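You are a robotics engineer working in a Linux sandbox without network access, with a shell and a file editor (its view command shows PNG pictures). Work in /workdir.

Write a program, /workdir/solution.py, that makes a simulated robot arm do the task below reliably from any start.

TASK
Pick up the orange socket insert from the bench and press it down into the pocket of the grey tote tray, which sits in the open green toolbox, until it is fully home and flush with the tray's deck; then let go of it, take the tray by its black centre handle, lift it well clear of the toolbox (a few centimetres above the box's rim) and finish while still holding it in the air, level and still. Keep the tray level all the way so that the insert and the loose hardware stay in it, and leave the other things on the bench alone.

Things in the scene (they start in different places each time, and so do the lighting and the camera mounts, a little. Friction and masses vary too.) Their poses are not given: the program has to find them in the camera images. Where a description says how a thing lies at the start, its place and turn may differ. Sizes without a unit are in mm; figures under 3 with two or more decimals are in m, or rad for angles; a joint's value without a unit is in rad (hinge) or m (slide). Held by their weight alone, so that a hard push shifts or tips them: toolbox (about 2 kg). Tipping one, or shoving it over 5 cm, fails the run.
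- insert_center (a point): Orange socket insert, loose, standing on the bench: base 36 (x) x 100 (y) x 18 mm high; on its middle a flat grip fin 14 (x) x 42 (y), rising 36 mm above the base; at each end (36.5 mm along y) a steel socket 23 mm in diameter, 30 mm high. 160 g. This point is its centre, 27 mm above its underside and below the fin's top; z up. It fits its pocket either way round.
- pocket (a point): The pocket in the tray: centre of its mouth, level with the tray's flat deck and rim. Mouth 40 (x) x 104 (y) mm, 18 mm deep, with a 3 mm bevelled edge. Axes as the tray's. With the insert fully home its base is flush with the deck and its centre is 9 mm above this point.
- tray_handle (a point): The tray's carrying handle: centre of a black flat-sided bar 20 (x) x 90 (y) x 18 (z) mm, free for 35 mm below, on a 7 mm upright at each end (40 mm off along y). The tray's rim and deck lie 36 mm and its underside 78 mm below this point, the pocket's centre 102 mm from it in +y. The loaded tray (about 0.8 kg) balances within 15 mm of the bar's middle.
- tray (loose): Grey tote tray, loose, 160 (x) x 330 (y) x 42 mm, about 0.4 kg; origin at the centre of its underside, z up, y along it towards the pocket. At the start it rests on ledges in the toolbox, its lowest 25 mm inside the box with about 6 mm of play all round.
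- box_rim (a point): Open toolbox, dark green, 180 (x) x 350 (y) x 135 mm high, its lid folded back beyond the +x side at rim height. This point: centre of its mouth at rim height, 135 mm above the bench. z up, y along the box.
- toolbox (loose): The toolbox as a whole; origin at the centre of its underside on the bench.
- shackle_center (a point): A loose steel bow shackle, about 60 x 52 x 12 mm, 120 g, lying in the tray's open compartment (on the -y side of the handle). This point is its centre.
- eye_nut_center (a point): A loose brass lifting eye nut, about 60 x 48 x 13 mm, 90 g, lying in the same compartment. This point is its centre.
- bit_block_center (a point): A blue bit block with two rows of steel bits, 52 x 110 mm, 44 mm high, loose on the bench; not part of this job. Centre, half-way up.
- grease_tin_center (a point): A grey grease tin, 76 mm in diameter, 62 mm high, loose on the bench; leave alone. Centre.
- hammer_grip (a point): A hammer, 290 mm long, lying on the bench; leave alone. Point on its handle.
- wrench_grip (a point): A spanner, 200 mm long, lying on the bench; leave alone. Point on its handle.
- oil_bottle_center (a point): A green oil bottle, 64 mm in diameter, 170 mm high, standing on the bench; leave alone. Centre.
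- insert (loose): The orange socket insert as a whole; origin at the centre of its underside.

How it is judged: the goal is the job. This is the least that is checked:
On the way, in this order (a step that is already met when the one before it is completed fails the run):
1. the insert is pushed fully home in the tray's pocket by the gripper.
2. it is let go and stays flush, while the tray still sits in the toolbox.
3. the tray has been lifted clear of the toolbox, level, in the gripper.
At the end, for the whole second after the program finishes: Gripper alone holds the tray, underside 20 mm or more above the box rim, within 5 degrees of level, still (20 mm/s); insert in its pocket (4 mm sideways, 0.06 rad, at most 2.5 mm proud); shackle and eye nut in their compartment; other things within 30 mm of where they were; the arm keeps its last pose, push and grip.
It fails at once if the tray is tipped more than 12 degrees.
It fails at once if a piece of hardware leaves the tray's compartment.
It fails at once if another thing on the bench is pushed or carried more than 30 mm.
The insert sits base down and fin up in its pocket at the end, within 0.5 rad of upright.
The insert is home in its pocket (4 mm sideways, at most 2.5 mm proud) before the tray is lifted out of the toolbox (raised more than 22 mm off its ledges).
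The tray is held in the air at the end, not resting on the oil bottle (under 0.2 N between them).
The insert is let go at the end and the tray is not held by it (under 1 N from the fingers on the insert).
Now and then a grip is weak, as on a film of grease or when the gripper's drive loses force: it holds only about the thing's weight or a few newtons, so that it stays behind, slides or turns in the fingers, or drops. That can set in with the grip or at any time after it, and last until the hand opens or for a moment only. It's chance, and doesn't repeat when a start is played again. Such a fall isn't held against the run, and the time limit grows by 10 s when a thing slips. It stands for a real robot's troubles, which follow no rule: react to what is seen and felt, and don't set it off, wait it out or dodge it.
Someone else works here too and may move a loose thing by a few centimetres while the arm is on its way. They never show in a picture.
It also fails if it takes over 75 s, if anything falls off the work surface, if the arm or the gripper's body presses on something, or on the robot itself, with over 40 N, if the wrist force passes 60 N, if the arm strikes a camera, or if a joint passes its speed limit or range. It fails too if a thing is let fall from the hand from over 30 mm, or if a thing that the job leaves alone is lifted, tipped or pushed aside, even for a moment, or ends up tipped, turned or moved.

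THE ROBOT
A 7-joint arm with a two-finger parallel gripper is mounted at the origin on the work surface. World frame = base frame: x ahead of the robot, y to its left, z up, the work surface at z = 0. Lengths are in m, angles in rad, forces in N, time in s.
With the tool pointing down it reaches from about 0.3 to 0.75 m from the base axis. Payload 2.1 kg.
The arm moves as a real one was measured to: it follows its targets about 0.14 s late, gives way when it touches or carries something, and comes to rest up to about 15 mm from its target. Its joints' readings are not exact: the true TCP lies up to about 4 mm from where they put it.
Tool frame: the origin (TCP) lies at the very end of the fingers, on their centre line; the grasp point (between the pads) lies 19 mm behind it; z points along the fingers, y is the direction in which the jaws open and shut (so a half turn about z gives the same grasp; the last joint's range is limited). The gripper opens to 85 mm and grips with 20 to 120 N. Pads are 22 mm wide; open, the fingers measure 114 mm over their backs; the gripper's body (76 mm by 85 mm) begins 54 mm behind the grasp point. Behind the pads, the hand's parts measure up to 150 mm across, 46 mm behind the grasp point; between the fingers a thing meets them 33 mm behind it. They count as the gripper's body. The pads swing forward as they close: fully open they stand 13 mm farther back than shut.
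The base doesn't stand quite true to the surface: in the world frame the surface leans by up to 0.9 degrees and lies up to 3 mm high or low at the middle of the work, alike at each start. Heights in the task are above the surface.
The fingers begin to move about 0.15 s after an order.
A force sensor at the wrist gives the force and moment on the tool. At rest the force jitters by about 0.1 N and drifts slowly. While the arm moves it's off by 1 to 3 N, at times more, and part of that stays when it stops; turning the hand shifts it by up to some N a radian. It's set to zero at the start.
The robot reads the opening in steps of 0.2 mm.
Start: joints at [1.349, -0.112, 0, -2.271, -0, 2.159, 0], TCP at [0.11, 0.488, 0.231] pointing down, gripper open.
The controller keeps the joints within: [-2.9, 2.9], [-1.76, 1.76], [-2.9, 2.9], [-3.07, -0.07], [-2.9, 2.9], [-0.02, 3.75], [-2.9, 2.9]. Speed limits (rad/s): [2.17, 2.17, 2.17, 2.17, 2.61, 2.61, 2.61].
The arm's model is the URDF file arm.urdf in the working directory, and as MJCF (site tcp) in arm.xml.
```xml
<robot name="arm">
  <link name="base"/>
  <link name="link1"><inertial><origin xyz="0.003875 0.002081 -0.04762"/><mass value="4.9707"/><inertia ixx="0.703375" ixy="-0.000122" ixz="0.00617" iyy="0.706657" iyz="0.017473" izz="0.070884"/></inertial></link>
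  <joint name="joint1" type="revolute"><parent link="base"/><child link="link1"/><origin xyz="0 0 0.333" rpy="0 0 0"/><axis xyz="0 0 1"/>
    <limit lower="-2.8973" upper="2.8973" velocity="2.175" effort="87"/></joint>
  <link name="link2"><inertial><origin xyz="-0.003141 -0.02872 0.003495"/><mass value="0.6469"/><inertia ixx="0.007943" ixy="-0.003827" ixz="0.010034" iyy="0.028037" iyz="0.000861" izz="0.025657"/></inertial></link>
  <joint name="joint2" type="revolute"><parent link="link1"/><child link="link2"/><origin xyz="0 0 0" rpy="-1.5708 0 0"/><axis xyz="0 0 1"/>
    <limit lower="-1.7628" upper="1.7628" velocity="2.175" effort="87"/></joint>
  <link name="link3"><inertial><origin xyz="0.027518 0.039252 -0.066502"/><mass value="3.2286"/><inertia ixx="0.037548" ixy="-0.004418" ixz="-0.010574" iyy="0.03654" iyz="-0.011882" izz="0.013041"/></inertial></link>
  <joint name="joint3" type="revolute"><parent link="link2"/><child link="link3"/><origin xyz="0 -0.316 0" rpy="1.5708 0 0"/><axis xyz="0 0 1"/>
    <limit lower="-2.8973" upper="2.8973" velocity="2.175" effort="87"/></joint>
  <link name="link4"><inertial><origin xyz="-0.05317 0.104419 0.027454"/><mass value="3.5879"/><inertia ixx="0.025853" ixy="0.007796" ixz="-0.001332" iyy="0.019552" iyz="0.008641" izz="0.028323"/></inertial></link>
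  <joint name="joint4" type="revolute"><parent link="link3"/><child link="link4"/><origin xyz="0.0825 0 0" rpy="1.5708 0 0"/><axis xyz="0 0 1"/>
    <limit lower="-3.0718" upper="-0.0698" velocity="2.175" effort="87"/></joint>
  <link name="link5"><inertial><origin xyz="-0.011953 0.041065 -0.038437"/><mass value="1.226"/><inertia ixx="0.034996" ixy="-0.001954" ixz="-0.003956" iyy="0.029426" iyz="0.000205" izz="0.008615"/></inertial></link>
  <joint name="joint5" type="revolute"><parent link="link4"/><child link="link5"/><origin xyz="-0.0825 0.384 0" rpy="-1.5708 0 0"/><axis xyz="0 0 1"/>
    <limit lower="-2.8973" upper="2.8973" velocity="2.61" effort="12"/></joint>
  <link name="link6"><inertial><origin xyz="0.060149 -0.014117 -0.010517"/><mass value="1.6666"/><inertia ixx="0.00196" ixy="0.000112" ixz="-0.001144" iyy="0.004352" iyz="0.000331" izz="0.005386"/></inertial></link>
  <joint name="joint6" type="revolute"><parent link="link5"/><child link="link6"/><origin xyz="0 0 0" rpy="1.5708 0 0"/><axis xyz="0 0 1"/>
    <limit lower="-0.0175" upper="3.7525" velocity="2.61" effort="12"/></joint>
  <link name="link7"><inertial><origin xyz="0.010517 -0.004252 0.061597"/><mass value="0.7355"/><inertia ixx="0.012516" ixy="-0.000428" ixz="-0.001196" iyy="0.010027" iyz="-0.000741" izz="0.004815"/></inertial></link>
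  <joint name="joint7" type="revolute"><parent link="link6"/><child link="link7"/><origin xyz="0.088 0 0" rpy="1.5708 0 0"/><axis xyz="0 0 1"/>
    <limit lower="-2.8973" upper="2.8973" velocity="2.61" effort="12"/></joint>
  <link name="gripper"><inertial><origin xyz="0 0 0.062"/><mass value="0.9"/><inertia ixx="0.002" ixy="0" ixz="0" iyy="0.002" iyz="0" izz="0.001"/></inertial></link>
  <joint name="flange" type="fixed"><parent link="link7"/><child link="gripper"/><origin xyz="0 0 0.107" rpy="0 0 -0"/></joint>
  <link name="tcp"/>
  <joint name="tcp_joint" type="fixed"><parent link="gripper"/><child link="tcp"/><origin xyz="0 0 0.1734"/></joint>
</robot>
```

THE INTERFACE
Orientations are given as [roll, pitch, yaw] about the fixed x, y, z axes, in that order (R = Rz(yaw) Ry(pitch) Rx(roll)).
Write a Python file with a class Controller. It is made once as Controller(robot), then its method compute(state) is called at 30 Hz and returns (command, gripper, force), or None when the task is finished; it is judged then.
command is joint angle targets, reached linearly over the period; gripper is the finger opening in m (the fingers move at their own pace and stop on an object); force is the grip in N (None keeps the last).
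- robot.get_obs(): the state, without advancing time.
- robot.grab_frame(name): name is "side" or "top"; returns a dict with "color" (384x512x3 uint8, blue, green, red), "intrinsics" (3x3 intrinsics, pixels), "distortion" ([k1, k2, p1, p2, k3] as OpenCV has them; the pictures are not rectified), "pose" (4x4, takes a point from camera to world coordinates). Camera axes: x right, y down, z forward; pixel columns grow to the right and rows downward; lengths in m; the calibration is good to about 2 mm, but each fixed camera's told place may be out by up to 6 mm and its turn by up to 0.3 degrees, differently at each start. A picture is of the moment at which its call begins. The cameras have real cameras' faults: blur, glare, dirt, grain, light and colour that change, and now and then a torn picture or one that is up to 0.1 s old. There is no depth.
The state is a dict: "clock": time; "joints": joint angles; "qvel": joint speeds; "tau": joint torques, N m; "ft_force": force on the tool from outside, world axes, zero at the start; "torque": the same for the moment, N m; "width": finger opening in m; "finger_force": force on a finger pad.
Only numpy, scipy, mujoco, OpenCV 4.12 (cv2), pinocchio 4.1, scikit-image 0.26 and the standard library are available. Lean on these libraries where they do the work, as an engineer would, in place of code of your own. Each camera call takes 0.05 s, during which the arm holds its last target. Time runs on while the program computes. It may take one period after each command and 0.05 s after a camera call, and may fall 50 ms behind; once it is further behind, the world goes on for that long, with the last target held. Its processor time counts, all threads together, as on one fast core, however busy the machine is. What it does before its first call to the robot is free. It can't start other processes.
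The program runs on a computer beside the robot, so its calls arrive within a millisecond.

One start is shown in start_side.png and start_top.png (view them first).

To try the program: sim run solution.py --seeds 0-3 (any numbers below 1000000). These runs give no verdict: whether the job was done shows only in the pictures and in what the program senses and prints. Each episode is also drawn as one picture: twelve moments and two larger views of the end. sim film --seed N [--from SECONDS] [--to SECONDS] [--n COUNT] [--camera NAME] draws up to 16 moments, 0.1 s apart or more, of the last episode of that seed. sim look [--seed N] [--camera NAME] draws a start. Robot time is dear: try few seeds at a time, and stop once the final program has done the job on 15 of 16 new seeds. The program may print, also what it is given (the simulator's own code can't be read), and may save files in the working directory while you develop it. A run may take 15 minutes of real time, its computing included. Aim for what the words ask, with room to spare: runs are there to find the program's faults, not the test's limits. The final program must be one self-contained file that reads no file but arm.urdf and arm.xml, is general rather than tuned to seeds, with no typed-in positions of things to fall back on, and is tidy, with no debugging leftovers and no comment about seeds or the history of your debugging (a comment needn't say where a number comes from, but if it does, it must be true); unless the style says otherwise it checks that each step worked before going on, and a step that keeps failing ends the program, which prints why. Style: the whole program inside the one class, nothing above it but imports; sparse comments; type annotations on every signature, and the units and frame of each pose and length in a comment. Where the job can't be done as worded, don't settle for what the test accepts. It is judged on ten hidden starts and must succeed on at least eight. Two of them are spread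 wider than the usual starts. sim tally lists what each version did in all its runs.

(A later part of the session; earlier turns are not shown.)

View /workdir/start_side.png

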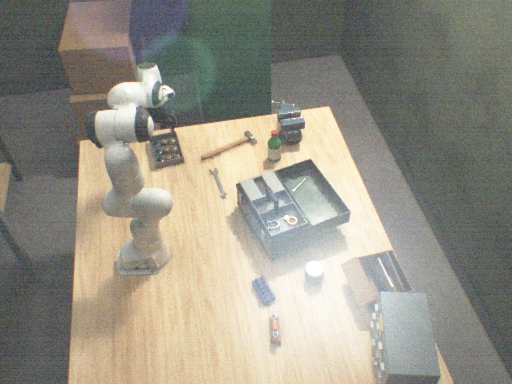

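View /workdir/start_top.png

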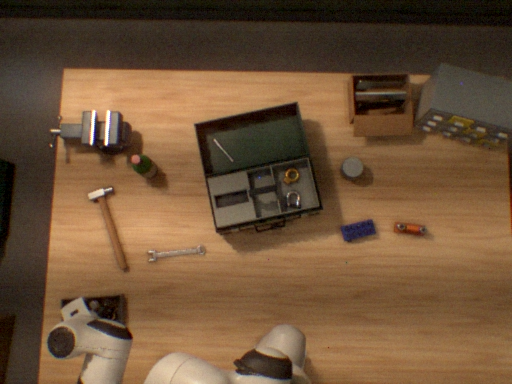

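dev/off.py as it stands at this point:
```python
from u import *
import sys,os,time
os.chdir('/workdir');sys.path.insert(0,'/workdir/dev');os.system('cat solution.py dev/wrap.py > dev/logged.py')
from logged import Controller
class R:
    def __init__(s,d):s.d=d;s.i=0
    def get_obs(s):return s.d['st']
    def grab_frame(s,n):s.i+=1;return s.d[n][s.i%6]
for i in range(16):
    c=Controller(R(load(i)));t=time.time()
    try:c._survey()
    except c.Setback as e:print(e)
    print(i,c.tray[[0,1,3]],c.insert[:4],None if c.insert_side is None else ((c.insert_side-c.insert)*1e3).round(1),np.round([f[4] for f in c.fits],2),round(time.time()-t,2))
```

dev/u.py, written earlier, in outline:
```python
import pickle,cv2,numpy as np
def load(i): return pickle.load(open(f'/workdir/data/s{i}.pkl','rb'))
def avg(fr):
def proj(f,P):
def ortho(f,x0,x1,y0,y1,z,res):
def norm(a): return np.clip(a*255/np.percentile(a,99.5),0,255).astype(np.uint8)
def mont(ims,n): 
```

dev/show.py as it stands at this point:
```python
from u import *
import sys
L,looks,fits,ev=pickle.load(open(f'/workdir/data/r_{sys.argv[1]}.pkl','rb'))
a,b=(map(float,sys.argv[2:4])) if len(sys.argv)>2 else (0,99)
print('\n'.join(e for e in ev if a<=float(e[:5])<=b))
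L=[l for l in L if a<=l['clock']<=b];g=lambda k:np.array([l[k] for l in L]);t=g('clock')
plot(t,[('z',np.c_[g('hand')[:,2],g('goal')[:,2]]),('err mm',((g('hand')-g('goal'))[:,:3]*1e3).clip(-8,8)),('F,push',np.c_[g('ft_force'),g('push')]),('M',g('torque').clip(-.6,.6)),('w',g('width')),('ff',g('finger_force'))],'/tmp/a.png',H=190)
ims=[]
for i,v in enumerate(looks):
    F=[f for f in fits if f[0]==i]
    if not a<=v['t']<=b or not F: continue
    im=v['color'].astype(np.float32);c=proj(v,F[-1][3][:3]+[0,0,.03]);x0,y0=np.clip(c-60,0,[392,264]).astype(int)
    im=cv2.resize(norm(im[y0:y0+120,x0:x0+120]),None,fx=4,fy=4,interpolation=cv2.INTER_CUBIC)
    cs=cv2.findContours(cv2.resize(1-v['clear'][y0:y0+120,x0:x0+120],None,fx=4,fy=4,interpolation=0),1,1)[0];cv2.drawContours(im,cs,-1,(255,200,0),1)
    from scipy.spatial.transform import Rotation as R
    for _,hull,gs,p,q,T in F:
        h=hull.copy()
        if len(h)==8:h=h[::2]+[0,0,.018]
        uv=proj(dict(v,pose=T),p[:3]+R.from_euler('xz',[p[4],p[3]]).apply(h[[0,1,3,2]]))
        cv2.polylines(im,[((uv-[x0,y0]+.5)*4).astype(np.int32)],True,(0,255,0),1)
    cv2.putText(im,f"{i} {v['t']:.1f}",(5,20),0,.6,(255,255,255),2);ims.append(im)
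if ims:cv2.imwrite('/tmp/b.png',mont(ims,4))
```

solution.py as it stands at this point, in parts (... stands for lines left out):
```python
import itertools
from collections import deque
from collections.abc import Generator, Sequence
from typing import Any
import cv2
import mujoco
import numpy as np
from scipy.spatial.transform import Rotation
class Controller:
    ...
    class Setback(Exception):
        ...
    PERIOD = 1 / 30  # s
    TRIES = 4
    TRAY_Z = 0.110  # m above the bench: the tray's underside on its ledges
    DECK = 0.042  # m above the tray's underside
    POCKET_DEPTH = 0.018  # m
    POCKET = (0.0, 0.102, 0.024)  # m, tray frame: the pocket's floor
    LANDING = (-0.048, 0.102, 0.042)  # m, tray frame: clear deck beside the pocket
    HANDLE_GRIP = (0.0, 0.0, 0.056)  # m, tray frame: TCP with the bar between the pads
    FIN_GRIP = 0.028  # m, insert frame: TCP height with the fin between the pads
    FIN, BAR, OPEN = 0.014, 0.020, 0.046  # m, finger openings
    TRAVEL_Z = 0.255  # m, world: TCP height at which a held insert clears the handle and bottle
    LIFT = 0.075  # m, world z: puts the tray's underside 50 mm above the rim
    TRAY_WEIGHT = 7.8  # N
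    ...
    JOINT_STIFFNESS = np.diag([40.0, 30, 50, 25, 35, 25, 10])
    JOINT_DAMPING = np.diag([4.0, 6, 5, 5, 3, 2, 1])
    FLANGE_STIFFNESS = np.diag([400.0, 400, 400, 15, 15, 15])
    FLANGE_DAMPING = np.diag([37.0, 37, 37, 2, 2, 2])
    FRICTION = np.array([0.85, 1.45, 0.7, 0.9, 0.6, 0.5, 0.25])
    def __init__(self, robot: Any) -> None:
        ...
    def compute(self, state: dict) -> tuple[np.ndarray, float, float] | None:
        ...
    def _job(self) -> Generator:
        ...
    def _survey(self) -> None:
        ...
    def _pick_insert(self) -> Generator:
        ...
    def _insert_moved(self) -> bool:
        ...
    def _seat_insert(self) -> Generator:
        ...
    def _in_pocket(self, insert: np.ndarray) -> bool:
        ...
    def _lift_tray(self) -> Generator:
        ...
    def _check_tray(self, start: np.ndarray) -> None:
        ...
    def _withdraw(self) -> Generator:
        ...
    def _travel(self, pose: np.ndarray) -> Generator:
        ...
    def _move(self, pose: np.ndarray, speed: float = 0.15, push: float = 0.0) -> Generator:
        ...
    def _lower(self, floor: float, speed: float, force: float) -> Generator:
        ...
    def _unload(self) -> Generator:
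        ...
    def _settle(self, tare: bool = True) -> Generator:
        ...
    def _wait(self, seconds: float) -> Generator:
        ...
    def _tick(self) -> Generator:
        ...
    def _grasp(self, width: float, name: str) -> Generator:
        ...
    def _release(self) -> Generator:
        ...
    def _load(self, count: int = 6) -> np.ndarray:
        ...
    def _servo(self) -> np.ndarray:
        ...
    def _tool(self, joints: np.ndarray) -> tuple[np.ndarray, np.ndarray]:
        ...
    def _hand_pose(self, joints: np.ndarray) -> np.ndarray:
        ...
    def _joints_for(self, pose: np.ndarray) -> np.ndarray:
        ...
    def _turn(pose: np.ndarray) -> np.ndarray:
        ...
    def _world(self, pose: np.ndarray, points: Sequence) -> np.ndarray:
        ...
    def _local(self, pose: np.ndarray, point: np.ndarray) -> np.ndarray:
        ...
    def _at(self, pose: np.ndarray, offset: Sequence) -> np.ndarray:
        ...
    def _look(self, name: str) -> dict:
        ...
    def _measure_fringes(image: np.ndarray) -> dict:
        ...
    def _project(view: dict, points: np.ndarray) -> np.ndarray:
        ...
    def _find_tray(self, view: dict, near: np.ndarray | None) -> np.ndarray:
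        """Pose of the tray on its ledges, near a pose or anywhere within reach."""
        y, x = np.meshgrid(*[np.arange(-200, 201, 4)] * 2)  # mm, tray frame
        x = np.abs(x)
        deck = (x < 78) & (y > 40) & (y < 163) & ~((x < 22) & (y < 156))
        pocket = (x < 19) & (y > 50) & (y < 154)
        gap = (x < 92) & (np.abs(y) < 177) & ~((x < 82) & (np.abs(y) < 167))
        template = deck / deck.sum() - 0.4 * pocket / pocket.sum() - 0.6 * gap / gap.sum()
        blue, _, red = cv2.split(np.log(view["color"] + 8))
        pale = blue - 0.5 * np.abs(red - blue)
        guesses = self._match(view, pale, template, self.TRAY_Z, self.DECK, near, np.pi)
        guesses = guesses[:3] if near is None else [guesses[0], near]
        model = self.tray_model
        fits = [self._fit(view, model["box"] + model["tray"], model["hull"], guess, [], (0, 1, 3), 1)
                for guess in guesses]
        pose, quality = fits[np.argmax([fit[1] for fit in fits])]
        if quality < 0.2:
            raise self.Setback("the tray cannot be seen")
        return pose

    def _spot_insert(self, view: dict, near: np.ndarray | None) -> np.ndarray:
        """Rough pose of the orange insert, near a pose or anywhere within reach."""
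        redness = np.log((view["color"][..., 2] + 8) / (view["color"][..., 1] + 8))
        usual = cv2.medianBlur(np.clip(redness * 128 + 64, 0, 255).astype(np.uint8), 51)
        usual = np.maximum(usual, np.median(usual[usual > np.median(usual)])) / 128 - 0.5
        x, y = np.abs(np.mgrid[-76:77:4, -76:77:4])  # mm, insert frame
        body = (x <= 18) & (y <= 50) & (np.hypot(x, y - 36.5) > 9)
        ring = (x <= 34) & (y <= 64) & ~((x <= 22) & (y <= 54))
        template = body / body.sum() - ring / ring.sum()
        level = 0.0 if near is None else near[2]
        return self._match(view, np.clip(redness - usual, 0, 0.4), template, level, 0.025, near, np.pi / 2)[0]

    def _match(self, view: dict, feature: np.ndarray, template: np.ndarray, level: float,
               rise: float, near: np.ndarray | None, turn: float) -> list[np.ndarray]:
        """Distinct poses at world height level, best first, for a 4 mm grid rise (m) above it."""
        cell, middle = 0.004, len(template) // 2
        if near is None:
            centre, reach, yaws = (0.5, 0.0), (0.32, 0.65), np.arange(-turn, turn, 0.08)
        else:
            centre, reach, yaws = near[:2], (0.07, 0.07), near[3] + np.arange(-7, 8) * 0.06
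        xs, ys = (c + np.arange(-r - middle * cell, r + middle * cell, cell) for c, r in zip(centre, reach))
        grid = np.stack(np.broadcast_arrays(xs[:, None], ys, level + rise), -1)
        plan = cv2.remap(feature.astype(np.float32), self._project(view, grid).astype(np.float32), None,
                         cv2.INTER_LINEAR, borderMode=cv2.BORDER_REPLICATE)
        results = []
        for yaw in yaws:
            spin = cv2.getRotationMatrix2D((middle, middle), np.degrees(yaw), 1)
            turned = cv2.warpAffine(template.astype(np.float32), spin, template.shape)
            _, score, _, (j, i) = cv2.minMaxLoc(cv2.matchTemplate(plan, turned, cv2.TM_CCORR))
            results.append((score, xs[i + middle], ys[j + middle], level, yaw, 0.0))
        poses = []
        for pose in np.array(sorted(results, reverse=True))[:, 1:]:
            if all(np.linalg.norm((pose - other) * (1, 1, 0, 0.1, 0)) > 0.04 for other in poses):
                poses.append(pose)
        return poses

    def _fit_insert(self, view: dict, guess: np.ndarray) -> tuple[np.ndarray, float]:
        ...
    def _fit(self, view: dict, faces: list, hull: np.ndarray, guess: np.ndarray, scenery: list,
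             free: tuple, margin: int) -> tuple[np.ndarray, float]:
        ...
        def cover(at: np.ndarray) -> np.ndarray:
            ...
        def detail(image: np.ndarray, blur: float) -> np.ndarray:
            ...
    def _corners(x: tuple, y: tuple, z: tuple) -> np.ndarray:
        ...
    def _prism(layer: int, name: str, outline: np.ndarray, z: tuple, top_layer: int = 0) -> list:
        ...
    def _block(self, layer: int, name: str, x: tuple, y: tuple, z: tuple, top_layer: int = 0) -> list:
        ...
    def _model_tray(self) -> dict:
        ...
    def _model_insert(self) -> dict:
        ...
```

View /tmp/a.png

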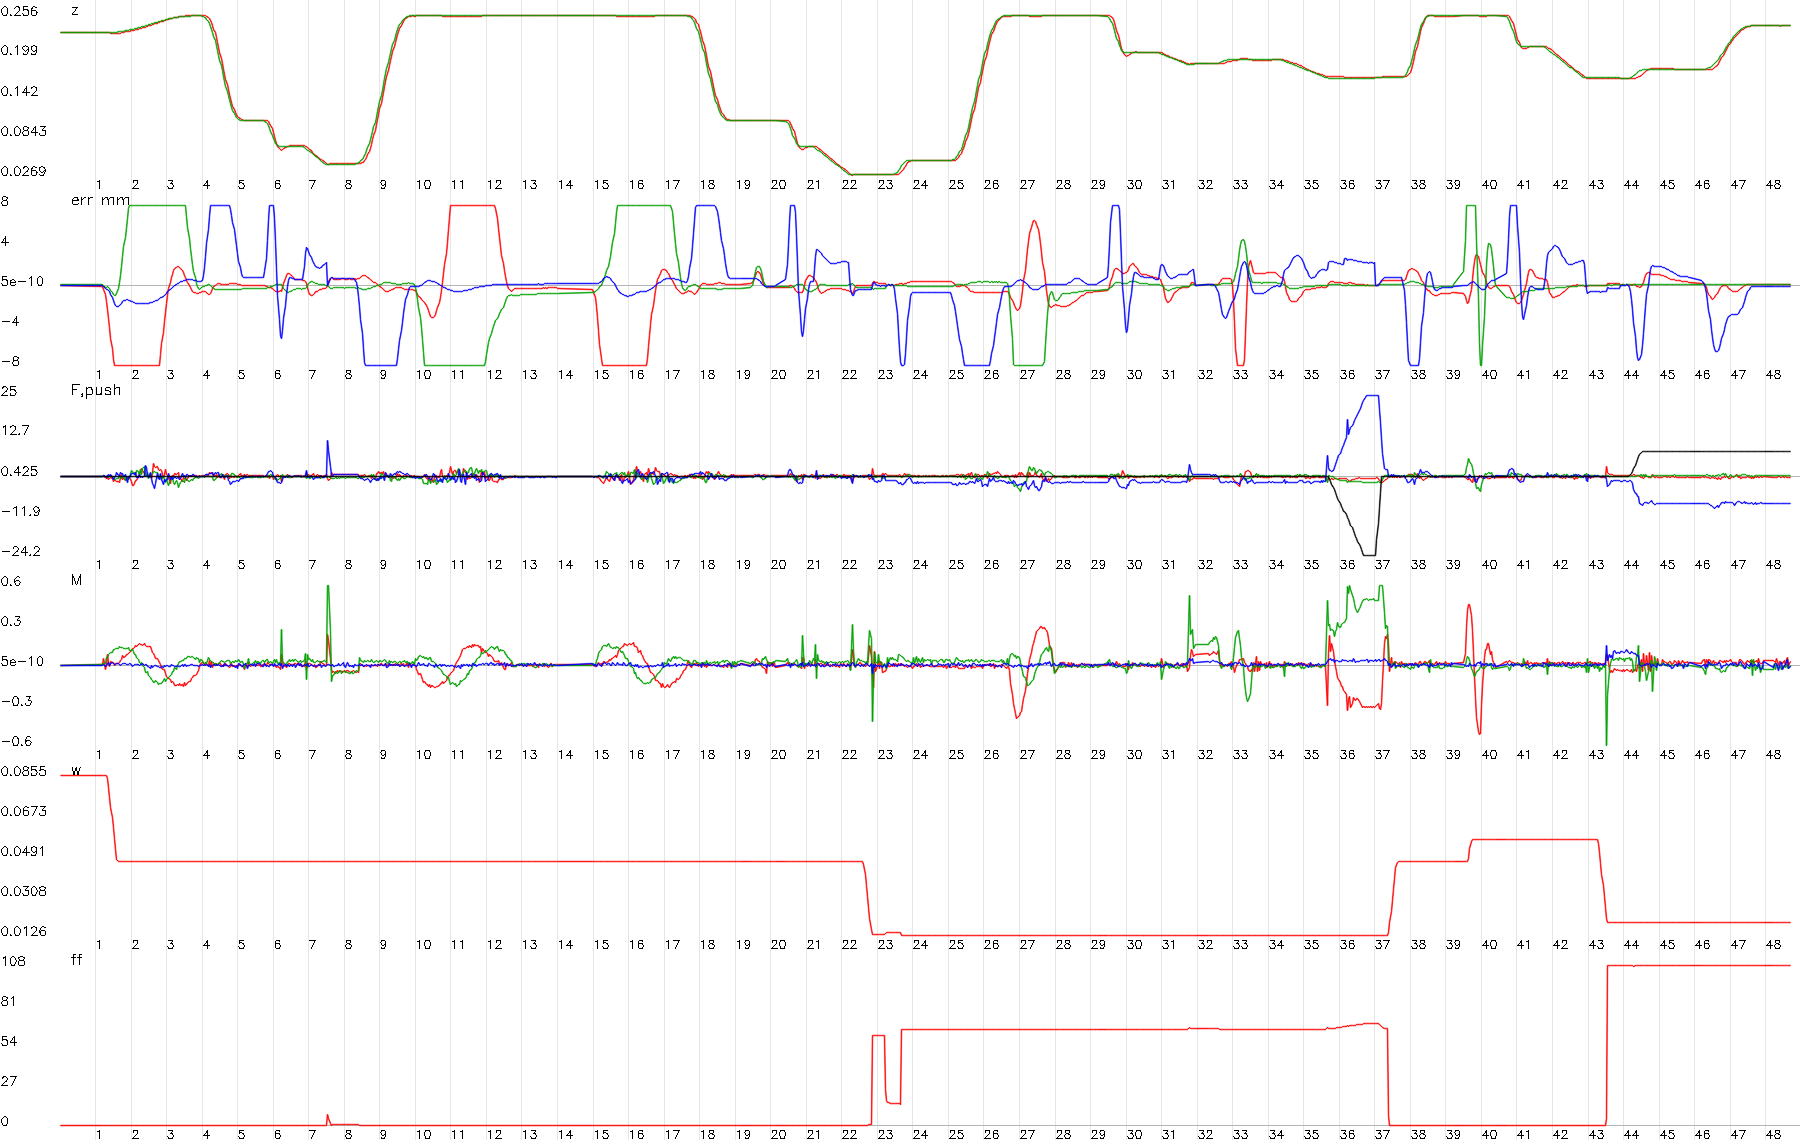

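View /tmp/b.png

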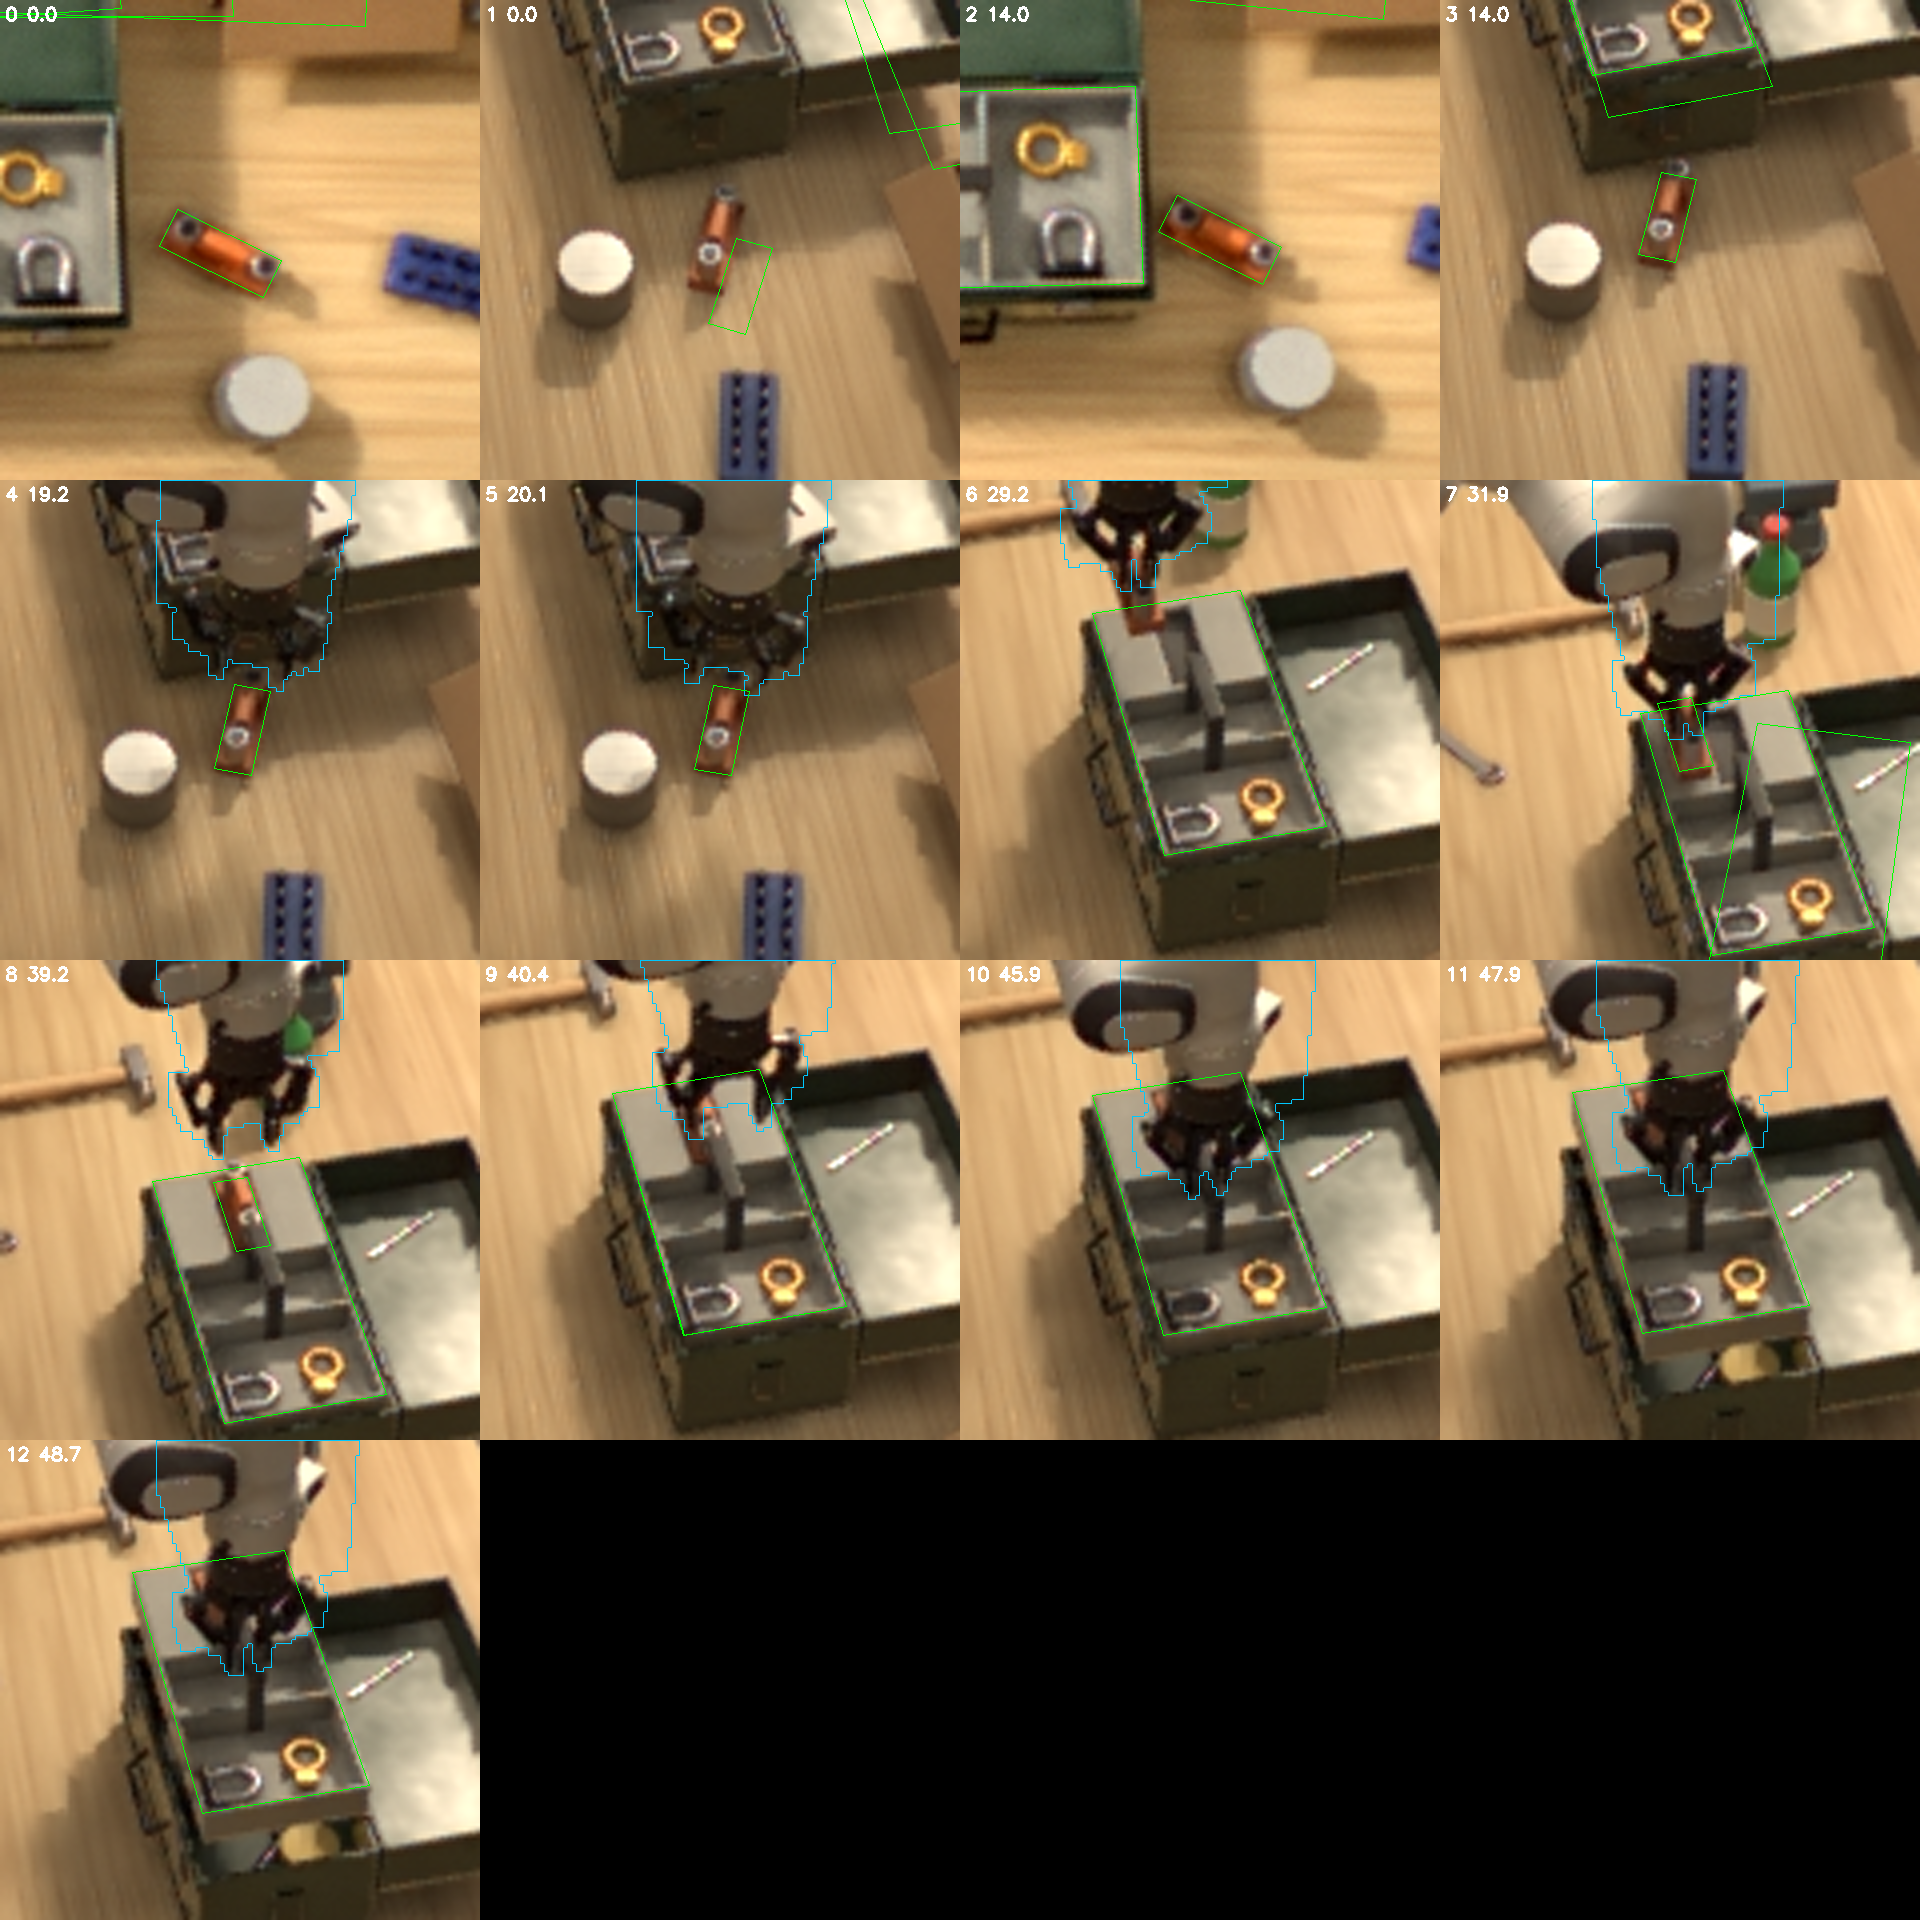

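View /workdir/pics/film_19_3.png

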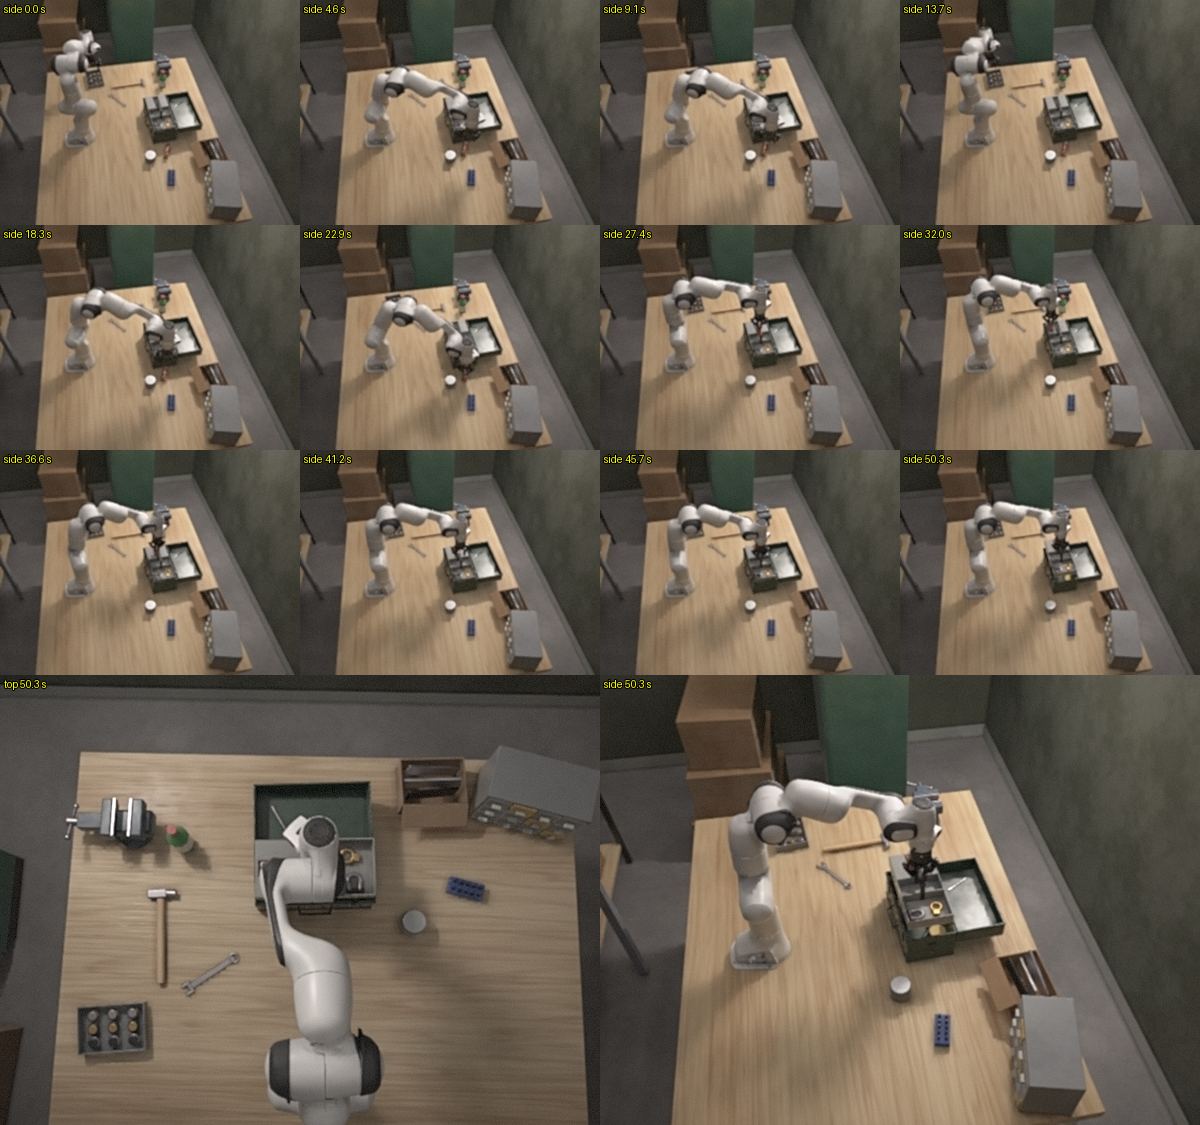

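```bash
cd /workdir; python - <<'E'
s=open('solution.py').read()
a=s.index('        y, x = np.meshgrid(*[np.arange(-200');b=s.index('        guesses = guesses[:3]')
s=s[:a]+'''        x, y = np.mgrid[-200:201:4, -200:201:4]  # mm, tray frame
        x = np.abs(x)
        shades = np.select(
            [(x > 89) | (np.abs(y) > 173), (x > 81) | (np.abs(y) > 165),
             (x < 21) & (y > 50) & (y < 154), (x < 11) & (np.abs(y) < 45), y > 38],
            [np.nan, 0.0, 0.1, 0.1, 1.0], 0.6)
        brightness = np.log(view["color"][..., 0] + 8)
        guesses = self._match(view, brightness, shades, self.TRAY_Z, self.DECK, near, np.pi)
'''+s[b:]
s=s.replace("guesses[:3] if near","guesses[:4] if near")
s=s.replace('''        ring = (x <= 34) & (y <= 64) & ~((x <= 22) & (y <= 54))
        template = body / body.sum() - ring / ring.sum()
''','''        ring = (x <= 34) & (y <= 64) & ~((x <= 22) & (y <= 54))
        template = np.select([body, ring], [1.0, 0.0], np.nan)
''')
s=s.replace('''            turned = cv2.warpAffine(template.astype(np.float32), spin, template.shape)
            _, score, _, (j, i) = cv2.minMaxLoc(cv2.matchTemplate(plan, turned, cv2.TM_CCORR))
''','''            turned, area = cv2.split(cv2.warpAffine(kernels, spin, template.shape))
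            mean, square = (cv2.matchTemplate(plan**power, area, cv2.TM_CCORR) for power in (1, 2))
            scores = cv2.matchTemplate(plan, turned, cv2.TM_CCORR) / np.sqrt(square - mean**2 + 0.02)
            _, score, _, (j, i) = cv2.minMaxLoc(scores)
''')
s=s.replace('''        results = []
''','''        known = np.isfinite(template)
        kernels = np.dstack([np.nan_to_num(template - np.nanmean(template)), known]) / known.sum()
        kernels, results = kernels.astype(np.float32), []
''')
open('solution.py','w').write(s)
E
cd dev; OMP_NUM_THREADS=1 python off.py; cat > ms.py <<'E'
from u import *
import sys,os
os.chdir('/workdir');sys.path.insert(0,'/workdir')
from solution import Controller
class R:
    def get_obs(s):return load(0)['st']
c=Controller(R())
L,looks,fits,ev=pickle.load(open(f'/workdir/data/r_{sys.argv[1]}.pkl','rb'))
for i,hull,g,p,q,T in fits:
    if np.abs(hull).max()>.1 or q<.3:continue
    v=dict(looks[i],pose=T);v['color']=v['color'].astype(np.float32);c.tray=looks[min(i+1,len(looks)-1)]['tray']
    out=[c._fit_insert(v,p+[dx,dy,0,0,0]) for dx,dy in ((0,0),(0,.005),(0,-.005),(0,.01),(0,-.01),(.006,0),(-.006,0))]
    print(i,v['name'],(p*1e3).round(1),' '.join(f'{((o-p)*1e3)[:2].round(1)}{k:.2f}' for o,k in out))
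E
python ms.py bbf382
```

```text
0 [ 0.5784  0.1809 -0.2503] [ 0.6079 -0.2997  0.     -0.181 ] [-0.1 -3.2  0.   7.7  0. ] [0.42 0.22 0.1  0.06 0.47 0.47 0.66 0.61] 1.14
1 [0.4786 0.059  0.2658] [ 0.4893 -0.3307  0.     -0.105 ] [-0.4 -1.7  0.  -0.8  0. ] [0.5  0.37 0.12 0.18 0.49 0.49 0.69 0.71] 1.07
2 [ 0.5823  0.1419 -0.2748] [ 0.4527 -0.392   0.     -0.035 ] [  0.9  -2.6   0.  -14.8   0. ] [0.44 0.17 0.26 0.07 0.42 0.42 0.65 0.63] 1.07
3 [0.5671 0.0187 0.0426] [ 0.5666 -0.2526  0.     -0.4444] [0.  0.1 0.  5.4 0. ] [0.47 0.31 0.29 0.07 0.47 0.46 0.64 0.62] 1.01
4 [ 0.5356  0.0753 -0.2627] [ 0.4744 -0.357   0.     -0.1181] [ 1.7 -2.1  0.  10.7  0. ] [0.39 0.26 0.13 0.05 0.41 0.41 0.67 0.64] 1.04
5 [ 0.5186  0.2086 -0.2964] [ 0.5742 -0.1313  0.     -0.421 ] [ 1.7 -2.6  0.  20.9  0. ] [0.44 0.24 0.08 0.08 0.41 0.4  0.64 0.49] 1.04
6 [ 0.6091  0.1585 -0.0772] [ 0.4903 -0.2886  0.     -0.3203] [-0.6 -0.5  0.  -3.4  0. ] [0.45 0.18 0.19 0.07 0.53 0.52 0.59 0.6 ] 1.16
7 [ 0.5882  0.0433 -0.1598] [ 0.492  -0.326   0.      0.5257] [-0.3 -0.8  0.  -7.   0. ] [0.4  0.32 0.21 0.08 0.46 0.46 0.62 0.57] 1.23
8 [ 0.6393  0.0173 -0.0391] [ 0.5006 -0.3836  0.      0.1187] [ 0.6  1.2  0.  -1.6  0. ] [0.4  0.27 0.28 0.07 0.46 0.45 0.6  0.64] 1.09
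9 [0.6347 0.1697 0.056 ] [ 0.5737 -0.422   0.     -0.0083] [ 2.  -4.5  0.  -1.3  0. ] [0.42 0.23 0.21 0.12 0.48 0.48 0.62 0.69] 1.16
10 [ 0.6516  0.0943 -0.2113] [ 0.6271 -0.3324  0.      0.1357] [ 0.8 -4.9  0.   6.3  0. ] [0.43 0.32 0.23 0.13 0.52 0.52 0.67 0.67] 1.03
11 [ 0.5991  0.128  -0.2864] [ 0.4184 -0.2933  0.      0.1005] [ 0.  -1.5  0.   3.9  0. ] [0.42 0.34 0.13 0.09 0.42 0.42 0.53 0.61] 1.16
12 [ 0.4613  0.2607 -0.1981] [ 0.4445 -0.1412  0.     -0.2411] [3.2 4.7 0.  6.5 0. ] [0.41 0.28 0.15 0.06 0.39 0.16 0.65 0.71] 1.18
13 [ 0.5059  0.163  -0.1501] [ 0.544  -0.2377  0.      0.063 ] [-0.5 -2.1  0.  -0.8  0. ] [0.37 0.25 0.15 0.04 0.42 0.18 0.58 0.56] 1.11
14 [0.4878 0.0467 0.0755] [ 0.4217 -0.3707  0.     -0.4446] [ 0.1  0.6  0.  -9.8  0. ] [0.37 0.31 0.25 0.07 0.44 0.44 0.66 0.65] 1.07
15 [0.5039 0.1335 0.1027] [ 0.3677 -0.2768  0.     -0.6066] [  0.1   0.9   0.  -12.7   0. ] [0.38 0.3  0.19 0.09 0.38 0.38 0.62 0.68] 1.09
0 top [ 572.2 -269.7    0.  -446.3    0. ] [ 0.2 -0. ]0.64 [0.2 0.1]0.64 [ 0.2 -0.4]0.64 [ 0.2 -0. ]0.64 [ 0.3 -0.4]0.64 [ 0.5 -0.3]0.64 [0. 0.]0.64
2 top [ 553.6 -231.5    0.  -454.     0. ] [0.  0.1]0.60 [0.1 0.3]0.56 [ 0.3 -0.4]0.56 [0.1 0.2]0.56 [ 0.4 -0.4]0.56 [ 0.7 -0.6]0.56 [-0.2 -0. ]0.57
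3 side [ 554.6 -230.8    0.  -430.3    0. ] [-0.  -0.1]0.61 [-0.1  0. ]0.58 [-0.  -0.1]0.58 [-0.  0.]0.58 [-0.  -0.1]0.58 [0.1 0. ]0.58 [-0. -0.]0.58
4 side [ 551.8 -235.9    0.  -405.     0. ] [2.6 5.2]0.57 [2.7 5.3]0.57 [-0.2 -0.4]0.51 [2.6 5.3]0.57 [-0.2 -0.5]0.51 [2.7 5.2]0.57 [-0.2 -0.1]0.51
5 side [ 551.5 -236.4    0.  -397.2    0. ] [0.3 1. ]0.53 [3.  5.8]0.58 [-0.1 -0. ]0.52 [3. 6.]0.58 [-0.1  0.1]0.52 [3.1 5.8]0.58 [-0.   0.1]0.53
7 side [ 518.5  125.9  152.  3184.3    0. ] [0.6 0.6]0.58 [0.8 1.3]0.58 [0.6 1.2]0.58 [0.9 1.9]0.58 [  0.9 -12. ]0.53 [2.  1.8]0.56 [0.6 0.8]0.57
8 side [ 560.9  117.9  134.  3183.8    0. ] [ 0. -0.]0.68 [0.1 0. ]0.68 [-0.  -0.1]0.68 [0.1 0.1]0.68 [ 0.1 -0.1]0.68 [ 0.  -0.2]0.68 [-0.   0.1]0.68
```

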